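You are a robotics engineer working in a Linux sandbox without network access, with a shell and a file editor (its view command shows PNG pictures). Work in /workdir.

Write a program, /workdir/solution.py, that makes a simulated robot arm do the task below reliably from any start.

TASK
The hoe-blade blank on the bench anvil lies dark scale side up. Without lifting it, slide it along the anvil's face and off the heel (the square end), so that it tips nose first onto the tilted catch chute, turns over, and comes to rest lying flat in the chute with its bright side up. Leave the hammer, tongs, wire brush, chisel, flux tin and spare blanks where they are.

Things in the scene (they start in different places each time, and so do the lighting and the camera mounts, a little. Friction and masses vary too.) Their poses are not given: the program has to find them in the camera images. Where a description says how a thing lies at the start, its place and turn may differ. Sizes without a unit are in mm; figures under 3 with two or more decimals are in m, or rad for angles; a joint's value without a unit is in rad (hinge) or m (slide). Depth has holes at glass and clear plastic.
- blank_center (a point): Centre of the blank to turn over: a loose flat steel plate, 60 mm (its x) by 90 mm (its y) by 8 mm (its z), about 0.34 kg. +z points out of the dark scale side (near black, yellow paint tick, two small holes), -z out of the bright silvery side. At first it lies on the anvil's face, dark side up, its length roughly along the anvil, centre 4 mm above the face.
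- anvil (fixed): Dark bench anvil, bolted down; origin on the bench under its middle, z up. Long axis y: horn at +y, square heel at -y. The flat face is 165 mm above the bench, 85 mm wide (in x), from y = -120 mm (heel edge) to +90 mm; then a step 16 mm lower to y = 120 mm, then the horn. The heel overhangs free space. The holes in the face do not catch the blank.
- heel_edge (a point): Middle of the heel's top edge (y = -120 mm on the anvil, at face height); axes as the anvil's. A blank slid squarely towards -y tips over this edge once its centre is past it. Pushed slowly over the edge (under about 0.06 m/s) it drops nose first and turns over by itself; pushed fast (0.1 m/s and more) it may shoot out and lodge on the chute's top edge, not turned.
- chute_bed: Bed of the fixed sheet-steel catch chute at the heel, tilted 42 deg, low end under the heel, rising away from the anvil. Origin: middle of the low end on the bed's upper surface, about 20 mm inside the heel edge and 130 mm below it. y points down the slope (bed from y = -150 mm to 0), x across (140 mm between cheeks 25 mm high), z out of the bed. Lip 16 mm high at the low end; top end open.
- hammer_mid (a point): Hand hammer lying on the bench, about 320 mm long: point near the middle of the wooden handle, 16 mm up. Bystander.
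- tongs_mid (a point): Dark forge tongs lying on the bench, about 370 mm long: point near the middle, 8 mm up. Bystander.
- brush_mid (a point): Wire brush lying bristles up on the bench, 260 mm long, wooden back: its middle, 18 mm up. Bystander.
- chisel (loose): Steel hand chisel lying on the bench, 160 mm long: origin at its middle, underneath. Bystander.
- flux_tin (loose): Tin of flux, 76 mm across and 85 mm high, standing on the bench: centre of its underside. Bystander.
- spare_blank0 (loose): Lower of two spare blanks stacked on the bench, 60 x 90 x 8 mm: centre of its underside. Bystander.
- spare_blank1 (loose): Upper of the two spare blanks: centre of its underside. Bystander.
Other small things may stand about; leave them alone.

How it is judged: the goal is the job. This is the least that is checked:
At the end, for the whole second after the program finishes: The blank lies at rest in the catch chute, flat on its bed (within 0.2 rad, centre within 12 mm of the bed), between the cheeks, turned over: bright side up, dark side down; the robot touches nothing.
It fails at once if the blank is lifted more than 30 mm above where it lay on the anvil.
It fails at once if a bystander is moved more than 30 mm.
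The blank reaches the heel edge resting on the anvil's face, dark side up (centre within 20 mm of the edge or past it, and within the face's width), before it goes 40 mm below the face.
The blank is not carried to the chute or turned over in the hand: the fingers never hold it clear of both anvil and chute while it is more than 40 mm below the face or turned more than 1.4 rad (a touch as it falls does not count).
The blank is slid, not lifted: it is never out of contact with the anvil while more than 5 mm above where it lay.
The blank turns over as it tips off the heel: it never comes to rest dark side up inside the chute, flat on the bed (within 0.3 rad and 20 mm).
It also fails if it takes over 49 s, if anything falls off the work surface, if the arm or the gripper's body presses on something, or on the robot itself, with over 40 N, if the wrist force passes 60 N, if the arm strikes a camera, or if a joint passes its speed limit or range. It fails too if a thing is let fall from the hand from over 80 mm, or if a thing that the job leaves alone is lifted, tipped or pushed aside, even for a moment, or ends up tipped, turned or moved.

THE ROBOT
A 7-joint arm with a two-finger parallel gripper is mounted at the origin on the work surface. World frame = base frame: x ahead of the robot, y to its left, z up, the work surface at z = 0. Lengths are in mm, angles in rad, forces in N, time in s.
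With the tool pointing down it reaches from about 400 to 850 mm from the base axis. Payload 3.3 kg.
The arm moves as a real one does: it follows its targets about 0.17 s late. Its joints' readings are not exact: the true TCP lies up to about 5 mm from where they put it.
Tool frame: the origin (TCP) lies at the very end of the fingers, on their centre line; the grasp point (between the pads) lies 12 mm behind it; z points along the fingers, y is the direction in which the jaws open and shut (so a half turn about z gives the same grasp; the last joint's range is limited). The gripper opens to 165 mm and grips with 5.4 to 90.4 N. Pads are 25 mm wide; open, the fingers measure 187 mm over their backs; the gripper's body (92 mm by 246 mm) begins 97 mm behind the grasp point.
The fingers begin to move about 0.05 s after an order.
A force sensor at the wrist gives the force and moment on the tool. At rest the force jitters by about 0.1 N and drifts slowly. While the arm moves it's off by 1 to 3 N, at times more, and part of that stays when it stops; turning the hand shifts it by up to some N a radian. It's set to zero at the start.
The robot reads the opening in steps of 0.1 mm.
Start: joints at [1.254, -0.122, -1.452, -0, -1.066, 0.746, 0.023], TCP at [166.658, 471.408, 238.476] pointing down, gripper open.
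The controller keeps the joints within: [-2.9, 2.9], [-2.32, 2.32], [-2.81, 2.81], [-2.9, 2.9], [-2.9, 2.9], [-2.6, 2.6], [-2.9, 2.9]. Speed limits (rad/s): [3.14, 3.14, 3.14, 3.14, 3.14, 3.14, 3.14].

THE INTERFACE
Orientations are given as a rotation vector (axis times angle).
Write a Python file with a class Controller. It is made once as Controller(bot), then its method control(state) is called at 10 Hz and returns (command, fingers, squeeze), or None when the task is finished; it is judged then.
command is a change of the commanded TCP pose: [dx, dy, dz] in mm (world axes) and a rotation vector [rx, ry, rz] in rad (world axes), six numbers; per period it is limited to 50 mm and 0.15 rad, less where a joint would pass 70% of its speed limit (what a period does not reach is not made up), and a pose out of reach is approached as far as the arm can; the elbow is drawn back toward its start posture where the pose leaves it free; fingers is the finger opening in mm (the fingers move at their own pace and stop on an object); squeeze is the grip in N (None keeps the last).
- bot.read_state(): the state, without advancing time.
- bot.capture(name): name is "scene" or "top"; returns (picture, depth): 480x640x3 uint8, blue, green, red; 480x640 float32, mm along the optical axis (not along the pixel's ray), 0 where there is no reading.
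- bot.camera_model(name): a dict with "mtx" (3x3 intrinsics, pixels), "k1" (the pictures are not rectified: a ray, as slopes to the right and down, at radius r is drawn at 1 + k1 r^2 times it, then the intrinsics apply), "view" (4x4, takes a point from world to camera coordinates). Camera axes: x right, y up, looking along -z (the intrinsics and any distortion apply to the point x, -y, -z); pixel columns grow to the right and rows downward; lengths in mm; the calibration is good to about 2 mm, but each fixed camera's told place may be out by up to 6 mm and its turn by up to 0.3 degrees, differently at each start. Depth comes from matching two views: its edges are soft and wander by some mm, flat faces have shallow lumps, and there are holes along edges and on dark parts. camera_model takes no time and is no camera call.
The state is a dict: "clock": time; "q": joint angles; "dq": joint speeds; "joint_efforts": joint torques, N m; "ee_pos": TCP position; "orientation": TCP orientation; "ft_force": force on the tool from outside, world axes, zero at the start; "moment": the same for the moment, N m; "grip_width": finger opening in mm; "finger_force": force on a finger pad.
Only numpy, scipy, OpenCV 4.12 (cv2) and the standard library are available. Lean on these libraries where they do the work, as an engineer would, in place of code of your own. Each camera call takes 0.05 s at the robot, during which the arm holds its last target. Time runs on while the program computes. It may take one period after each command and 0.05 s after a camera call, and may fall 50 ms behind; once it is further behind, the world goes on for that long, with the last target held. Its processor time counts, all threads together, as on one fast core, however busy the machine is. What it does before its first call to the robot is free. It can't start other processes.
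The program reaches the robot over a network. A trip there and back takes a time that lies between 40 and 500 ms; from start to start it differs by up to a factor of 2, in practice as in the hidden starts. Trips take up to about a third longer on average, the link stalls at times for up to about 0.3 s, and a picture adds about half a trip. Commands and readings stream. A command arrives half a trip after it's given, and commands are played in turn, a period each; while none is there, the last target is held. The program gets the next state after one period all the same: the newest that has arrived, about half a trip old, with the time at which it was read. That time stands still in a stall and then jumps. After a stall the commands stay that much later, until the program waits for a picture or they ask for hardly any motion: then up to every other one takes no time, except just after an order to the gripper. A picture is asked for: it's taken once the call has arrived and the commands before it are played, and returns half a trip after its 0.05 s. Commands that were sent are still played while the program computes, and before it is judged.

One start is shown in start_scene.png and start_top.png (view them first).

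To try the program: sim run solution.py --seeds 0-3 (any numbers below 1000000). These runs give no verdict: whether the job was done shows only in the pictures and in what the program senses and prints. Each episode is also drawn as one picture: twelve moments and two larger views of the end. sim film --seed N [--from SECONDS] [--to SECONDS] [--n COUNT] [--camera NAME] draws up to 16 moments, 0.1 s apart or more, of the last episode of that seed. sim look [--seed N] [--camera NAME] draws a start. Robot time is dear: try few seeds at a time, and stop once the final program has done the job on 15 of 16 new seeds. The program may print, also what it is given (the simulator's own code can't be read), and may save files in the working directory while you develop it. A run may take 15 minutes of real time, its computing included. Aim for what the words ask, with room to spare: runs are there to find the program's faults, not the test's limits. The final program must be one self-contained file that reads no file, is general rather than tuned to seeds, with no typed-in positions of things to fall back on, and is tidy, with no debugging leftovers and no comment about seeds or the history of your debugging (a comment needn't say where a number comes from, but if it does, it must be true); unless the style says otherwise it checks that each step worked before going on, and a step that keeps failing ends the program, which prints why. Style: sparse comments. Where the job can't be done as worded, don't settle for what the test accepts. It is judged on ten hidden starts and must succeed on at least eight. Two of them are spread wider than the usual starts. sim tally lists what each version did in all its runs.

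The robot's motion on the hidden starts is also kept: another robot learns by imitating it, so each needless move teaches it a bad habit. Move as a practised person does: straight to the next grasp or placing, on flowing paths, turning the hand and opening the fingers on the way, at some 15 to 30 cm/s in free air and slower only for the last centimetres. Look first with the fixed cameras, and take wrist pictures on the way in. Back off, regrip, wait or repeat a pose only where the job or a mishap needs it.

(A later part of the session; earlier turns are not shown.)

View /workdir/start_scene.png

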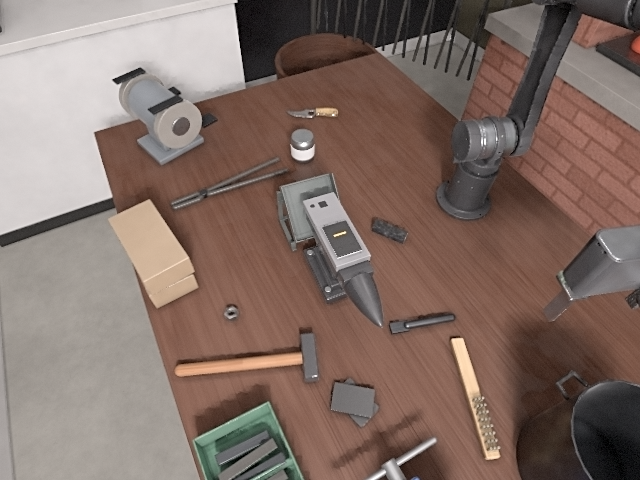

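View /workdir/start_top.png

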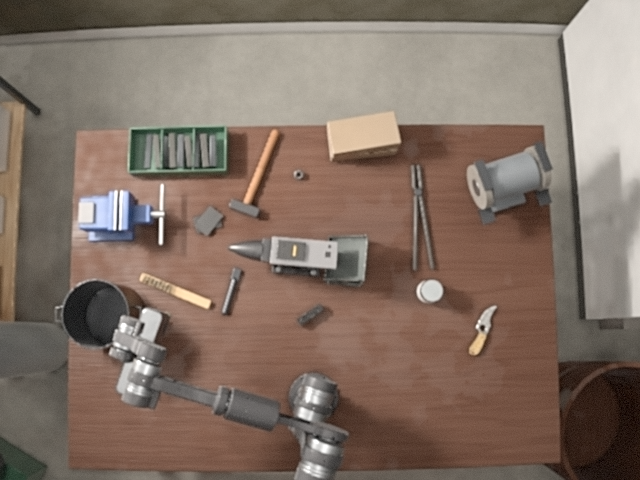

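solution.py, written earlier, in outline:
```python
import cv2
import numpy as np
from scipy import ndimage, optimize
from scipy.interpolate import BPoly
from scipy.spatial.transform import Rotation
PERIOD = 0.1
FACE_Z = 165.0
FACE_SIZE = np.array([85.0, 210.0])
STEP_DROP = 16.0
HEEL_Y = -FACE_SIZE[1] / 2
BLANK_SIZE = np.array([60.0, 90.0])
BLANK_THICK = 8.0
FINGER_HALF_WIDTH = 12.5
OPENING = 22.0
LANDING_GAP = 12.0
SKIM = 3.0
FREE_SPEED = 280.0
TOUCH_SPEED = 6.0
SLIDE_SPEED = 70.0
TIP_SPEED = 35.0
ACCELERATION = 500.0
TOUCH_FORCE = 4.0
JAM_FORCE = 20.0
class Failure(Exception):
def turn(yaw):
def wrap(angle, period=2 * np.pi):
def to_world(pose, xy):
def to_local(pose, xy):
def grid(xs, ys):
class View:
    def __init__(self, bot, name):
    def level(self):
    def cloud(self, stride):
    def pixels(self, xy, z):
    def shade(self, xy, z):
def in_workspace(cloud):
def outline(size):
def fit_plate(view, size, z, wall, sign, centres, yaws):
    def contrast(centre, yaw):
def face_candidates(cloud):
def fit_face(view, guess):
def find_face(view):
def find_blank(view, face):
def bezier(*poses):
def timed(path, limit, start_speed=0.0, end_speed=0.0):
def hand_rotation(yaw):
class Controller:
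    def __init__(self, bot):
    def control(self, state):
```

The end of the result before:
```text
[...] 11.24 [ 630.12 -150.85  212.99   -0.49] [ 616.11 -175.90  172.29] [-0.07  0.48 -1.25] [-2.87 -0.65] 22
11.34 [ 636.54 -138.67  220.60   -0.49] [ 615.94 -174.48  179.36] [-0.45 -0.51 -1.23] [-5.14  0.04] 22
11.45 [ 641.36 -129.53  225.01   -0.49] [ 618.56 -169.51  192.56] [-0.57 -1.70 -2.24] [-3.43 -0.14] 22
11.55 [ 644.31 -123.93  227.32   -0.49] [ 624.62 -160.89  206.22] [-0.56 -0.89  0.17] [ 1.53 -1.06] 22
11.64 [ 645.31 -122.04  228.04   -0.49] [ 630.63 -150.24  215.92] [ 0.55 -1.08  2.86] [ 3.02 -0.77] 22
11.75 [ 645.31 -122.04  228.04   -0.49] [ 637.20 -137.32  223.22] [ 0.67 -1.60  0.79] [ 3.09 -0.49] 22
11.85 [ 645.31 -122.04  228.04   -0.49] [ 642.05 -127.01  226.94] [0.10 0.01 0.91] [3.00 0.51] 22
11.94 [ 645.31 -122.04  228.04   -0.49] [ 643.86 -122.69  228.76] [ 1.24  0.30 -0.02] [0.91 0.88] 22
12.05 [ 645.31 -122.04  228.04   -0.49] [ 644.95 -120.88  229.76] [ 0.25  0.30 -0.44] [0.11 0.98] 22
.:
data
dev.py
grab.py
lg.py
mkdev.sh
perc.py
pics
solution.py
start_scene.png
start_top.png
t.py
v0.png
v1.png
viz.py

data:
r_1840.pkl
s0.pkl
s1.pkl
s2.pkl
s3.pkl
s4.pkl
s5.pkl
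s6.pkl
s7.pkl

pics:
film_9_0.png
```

```bash
cd /workdir; sim film --seed 0 --from 10.0 --to 11.5 --n 16 --camera scene; sim film --seed 0 --from 10.0 --to 11.5 --n 4 --camera side
cat > endv.py <<'E'
import pickle,sys,cv2,numpy as np
d=pickle.load(open(f'data/r_{sys.argv[1]}.pkl','rb'))
t=d['caps'][-2][1][0]; s=d['caps'][-1][1][0]
cv2.imwrite('v0.png',np.hstack([cv2.resize(t[140:280,300:440],None,fx=5,fy=5,interpolation=cv2.INTER_CUBIC),cv2.resize(s[130:270,180:320],None,fx=5,fy=5,interpolation=cv2.INTER_CUBIC)]))
E
python3 endv.py 1840
```

View /workdir/v0.png

```text
picture: /workdir/pics/part_0_0.png
refused: cameras: scene, top
```

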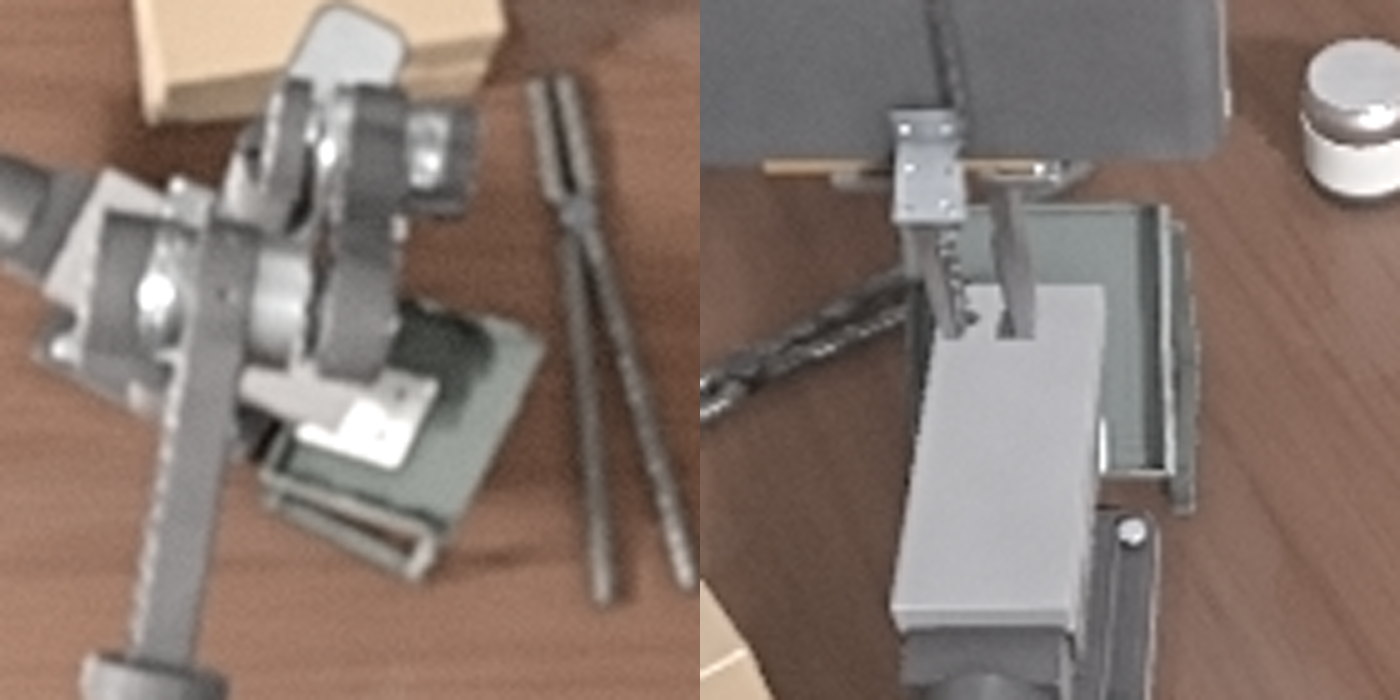

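View /workdir/pics/part_0_0.png

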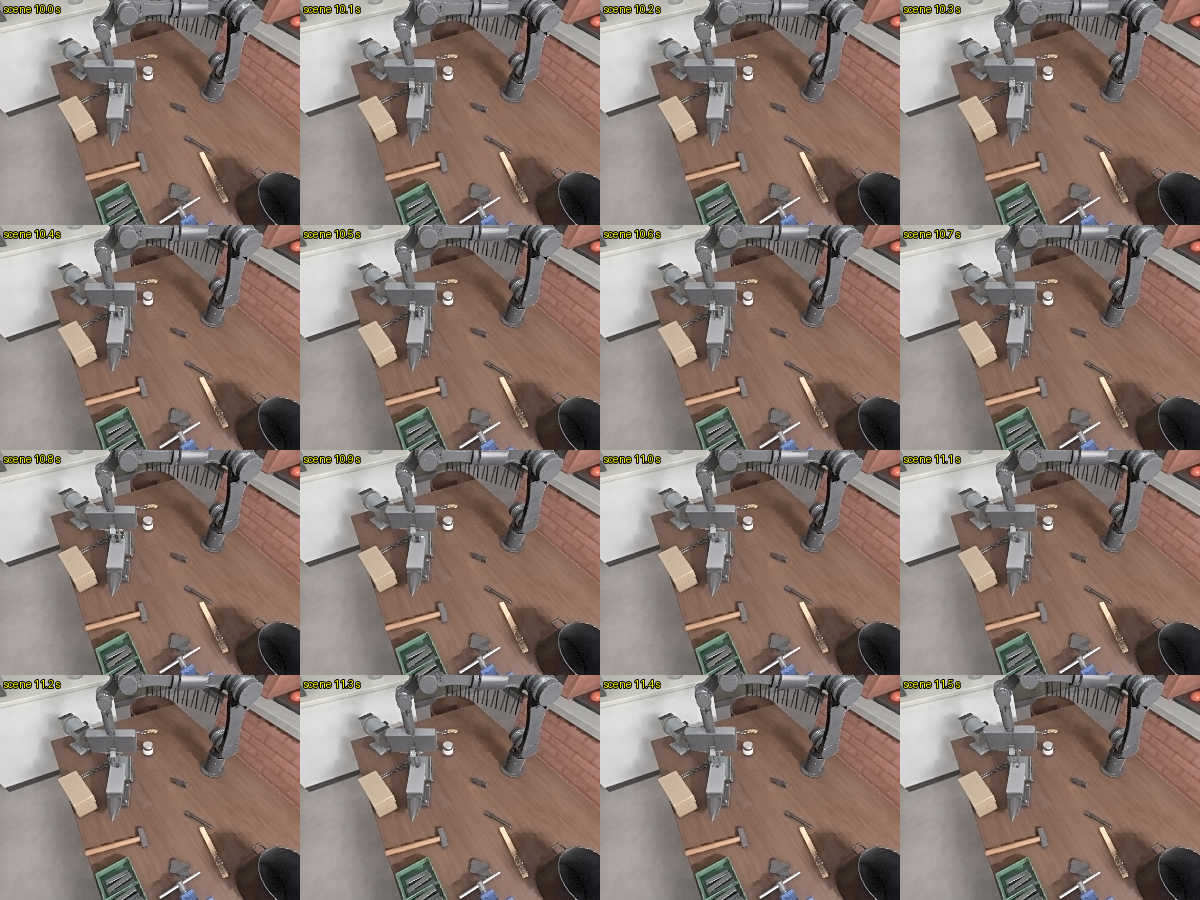

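```bash
cd /workdir; cat > cal.py <<'E'
import pickle
from solution import *
np.set_printoptions(precision=1,suppress=True,linewidth=200)
class B:
    def __init__(s,d,k=0): s.d=d;s.k=k
    def capture(s,n): return s.d[n][s.k]
    def camera_model(s,n): return s.d[n+'_m']
lev=View.level; View.level=lambda s:None
D=[pickle.load(open(f'data/s{i}.pkl','rb')) for i in range(8)]
def rect(v,im,x0,x1,y0,y1,z):
    G=np.stack(np.meshgrid(np.arange(x0,x1,1.),np.arange(y0,y1,1.)),-1)
    return cv2.remap(im,v.pixels(G,z).astype(np.float32),None,cv2.INTER_CUBIC)
if __name__=='__main__':
    cv2.imwrite('v0.png',np.hstack([np.mean([rect(View(B(d),n),d[n][0][0],100,900,-400,500,12.) for d in D],0) for n in('scene','top')]))
    d=pickle.load(open('data/r_1840.pkl','rb')); st=d['log'][-1][0]
    v=View(B({'scene':[d['caps'][-1][1]],'scene_m':d['m']['scene']}),'scene')
    out=[]
    for k in(0,1):
        if k: lev(v)
        L=Rotation.from_rotvec(st['orientation']).inv().apply(v.cloud(1)-st['ee_pos'])
        L=L[(abs(L[:,0])<100)&(abs(L[:,1])<140)&(L[:,2]<20)&(L[:,2]>-220)]
        for a in(0,1):
            im=np.zeros((500,600),np.uint8); im[440,:]=80; im[:,300]=80
            for e in ((46,12.5),(123,11,22))[a]: im[:,int(300+2*e)]=60; im[:,int(300-2*e)]=60
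            im[(440+2*L[:,2]).astype(int),(300+2*L[:,a]).astype(int)]=255; out.append(im)
    cv2.imwrite('v1.png',np.vstack([np.hstack(out[:2]),np.hstack(out[2:])]))
E
python3 cal.py
```

View /workdir/v0.png

View /workdir/v1.png

```text
[ WARN:0@1.538] global loadsave.cpp:1063 imwrite_ Unsupported depth image for selected encoder is fallbacked to CV_8U.
```

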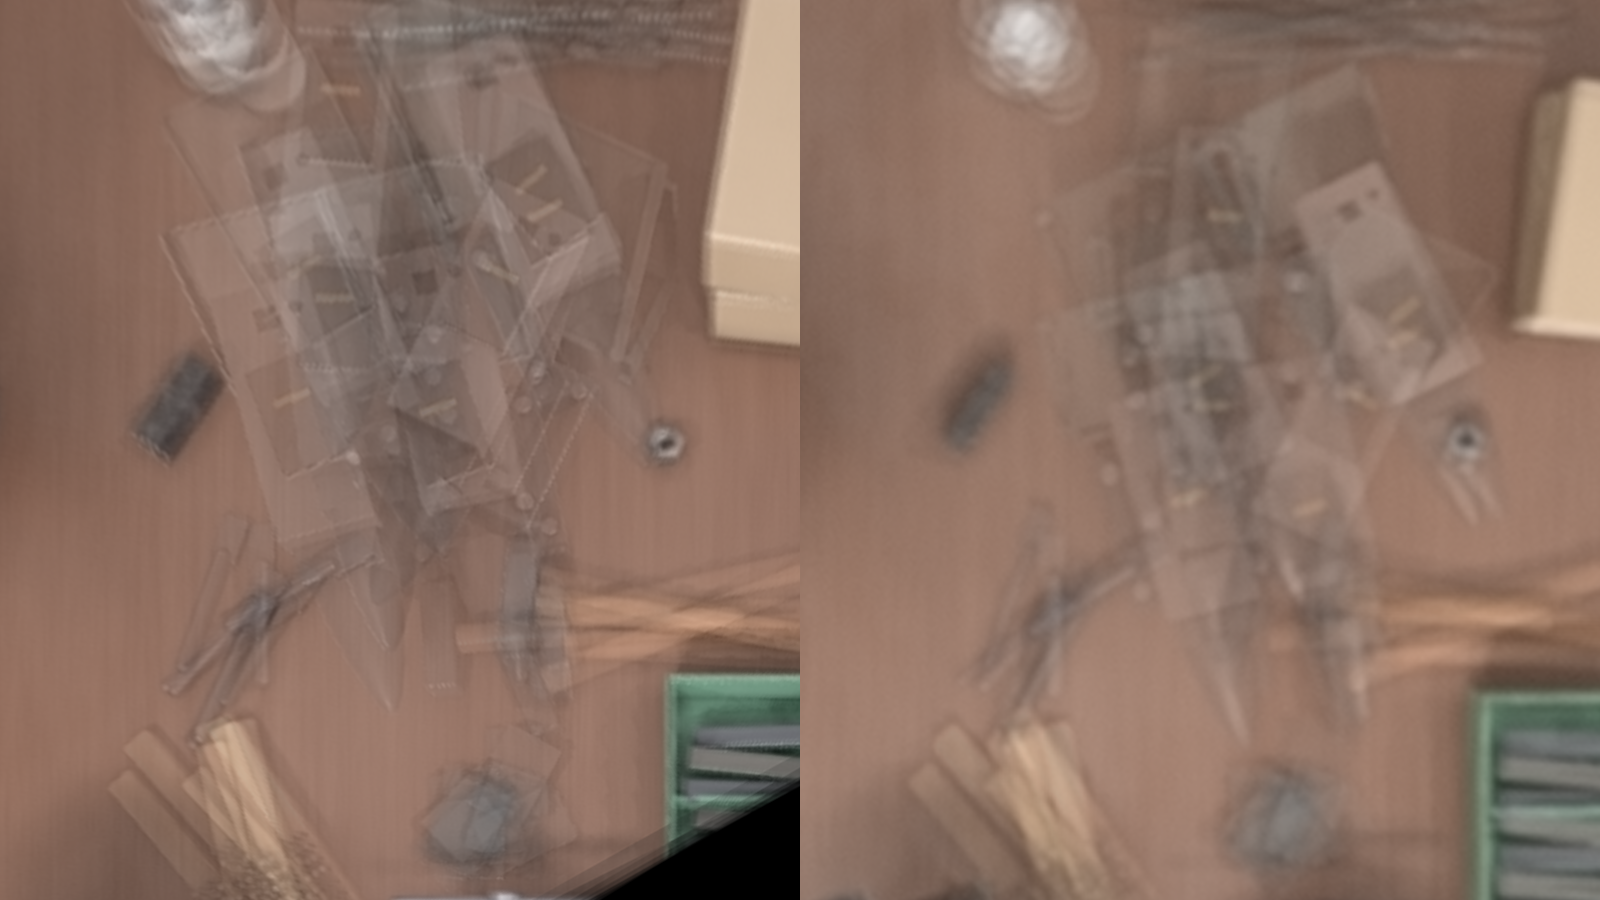

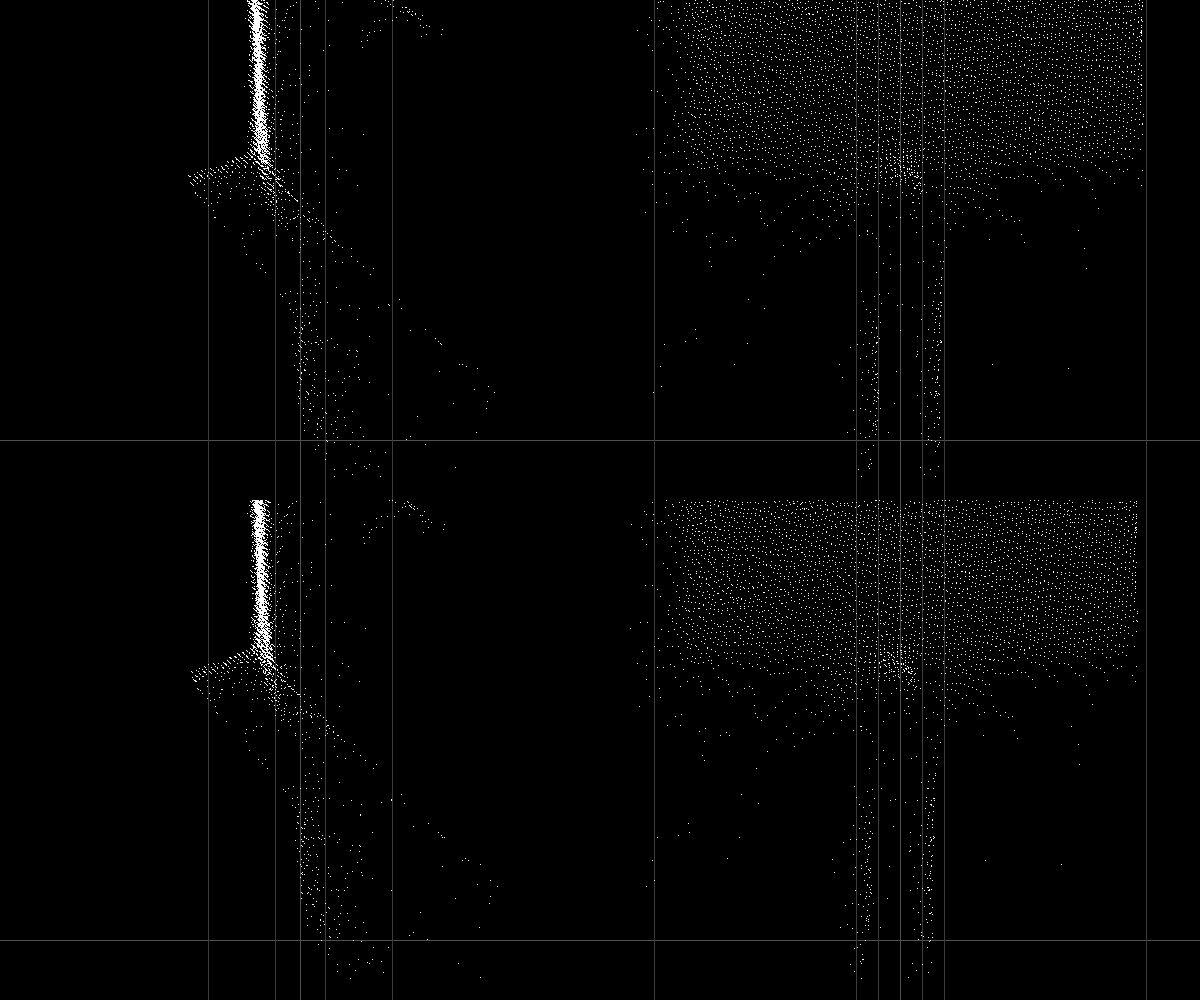

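```bash
cd /workdir; cat > cal2.py <<'E'
from cal import *
R={}
for n in('scene','top'):
  for var in('raw','lev','lev+z','z'):
    V=[]
    for d in D:
        v=View(B(d),n)
        if 'lev' in var: lev(v)
        if 'z' in var:
            C=v.cloud(4); T=C[(abs(C[:,2])<25)&(np.linalg.norm(C[:,:2]-[550,0],axis=1)<350)]
            v.eye[2]-=np.median(T[:,2])
        V.append(v)
    E=[]
    for cx,cy,h in((278,5,60),(765,42,30)):
        I=[rect(v,d[n][0][0],cx-h-20,cx+h+20,cy-h-20,cy+h+20,12.).astype(np.float32) for v,d in zip(V,D)]
        I=[cv2.GaussianBlur((i[...,2]-i[...,0])/(i.sum(2)+1),(0,0),1.5) for i in I]
        T=I[3][20:-20,20:-20]
        e=np.array([cv2.minMaxLoc(cv2.matchTemplate(i,T,cv2.TM_CCOEFF_NORMED))[3] for i in I],float); E.append(e-e.mean(0))
    e=np.mean(E,0); R[n,var]=e; print(n,var,e.std(0),e[:,0],e[:,1])
for var in('raw','lev','lev+z','z'):
  for w in(.2,.35,.5): print(var,w,((1-w)*R['scene',var]+w*R['top','raw']).std(0))
E
python3 cal2.py
```

```text
scene raw [7.1 5.8] [-10.6   7.9   3.4   5.4  -8.6   5.4   4.9  -8.1] [-10.3   1.7   6.7  -0.8   1.2  -4.3  -3.3   9.2]
scene lev [5.8 5.6] [-6.5  5.5  2.   4.5 -7.5  7.5  2.  -7.5] [-11.6  -0.1   1.4   2.9   0.4   0.4  -3.1   9.9]
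scene lev+z [6.2 5.8] [-6.2  7.2  2.2  3.2 -7.2  8.2  1.2 -8.8] [-11.6   1.9   1.9   0.4   0.9   0.9  -4.6  10.4]
scene z [7.2 5.7] [-10.    9.    3.5   4.5  -8.    6.    4.   -9. ] [-9.4  3.1  5.6 -2.9  2.1 -2.4 -5.4  9.1]
top raw [6.1 7.5] [  4.9  -3.6  10.9   1.4 -11.6  -0.1  -0.1  -2.1] [ 7.6 12.1  0.1 -7.9  6.1 -0.9 -6.9 -9.9]
top lev [6.5 5. ] [ -1.6   4.4   9.9   2.9  -5.6   3.9  -1.6 -12.6] [ 6.1  3.6  0.1 -5.9  4.6 -7.9  3.6 -4.4]
top lev+z [6.6 5.1] [ -0.2   4.3   8.8   3.3  -7.2   4.8  -1.2 -12.7] [ 6.2  3.7 -0.3 -5.8  5.2 -7.8  3.7 -4.8]
top z [5.9 7.5] [  5.6  -3.4   9.6   1.6 -11.4   0.6   0.1  -2.9] [  7.7  12.2   0.2  -7.8   5.7  -0.8  -6.8 -10.3]
raw 0.2 [6.1 4.4]
raw 0.35 [5.5 3.9]
raw 0.5 [5.2 4. ]
lev 0.2 [5.1 3.9]
lev 0.35 [4.8 3.1]
lev 0.5 [4.8 3.2]
lev+z 0.2 [5.4 4.3]
lev+z 0.35 [5.  3.7]
lev+z 0.5 [4.8 3.8]
z 0.2 [6.1 4.6]
z 0.35 [5.5 4.2]
z 0.5 [5.2 4.4]
```

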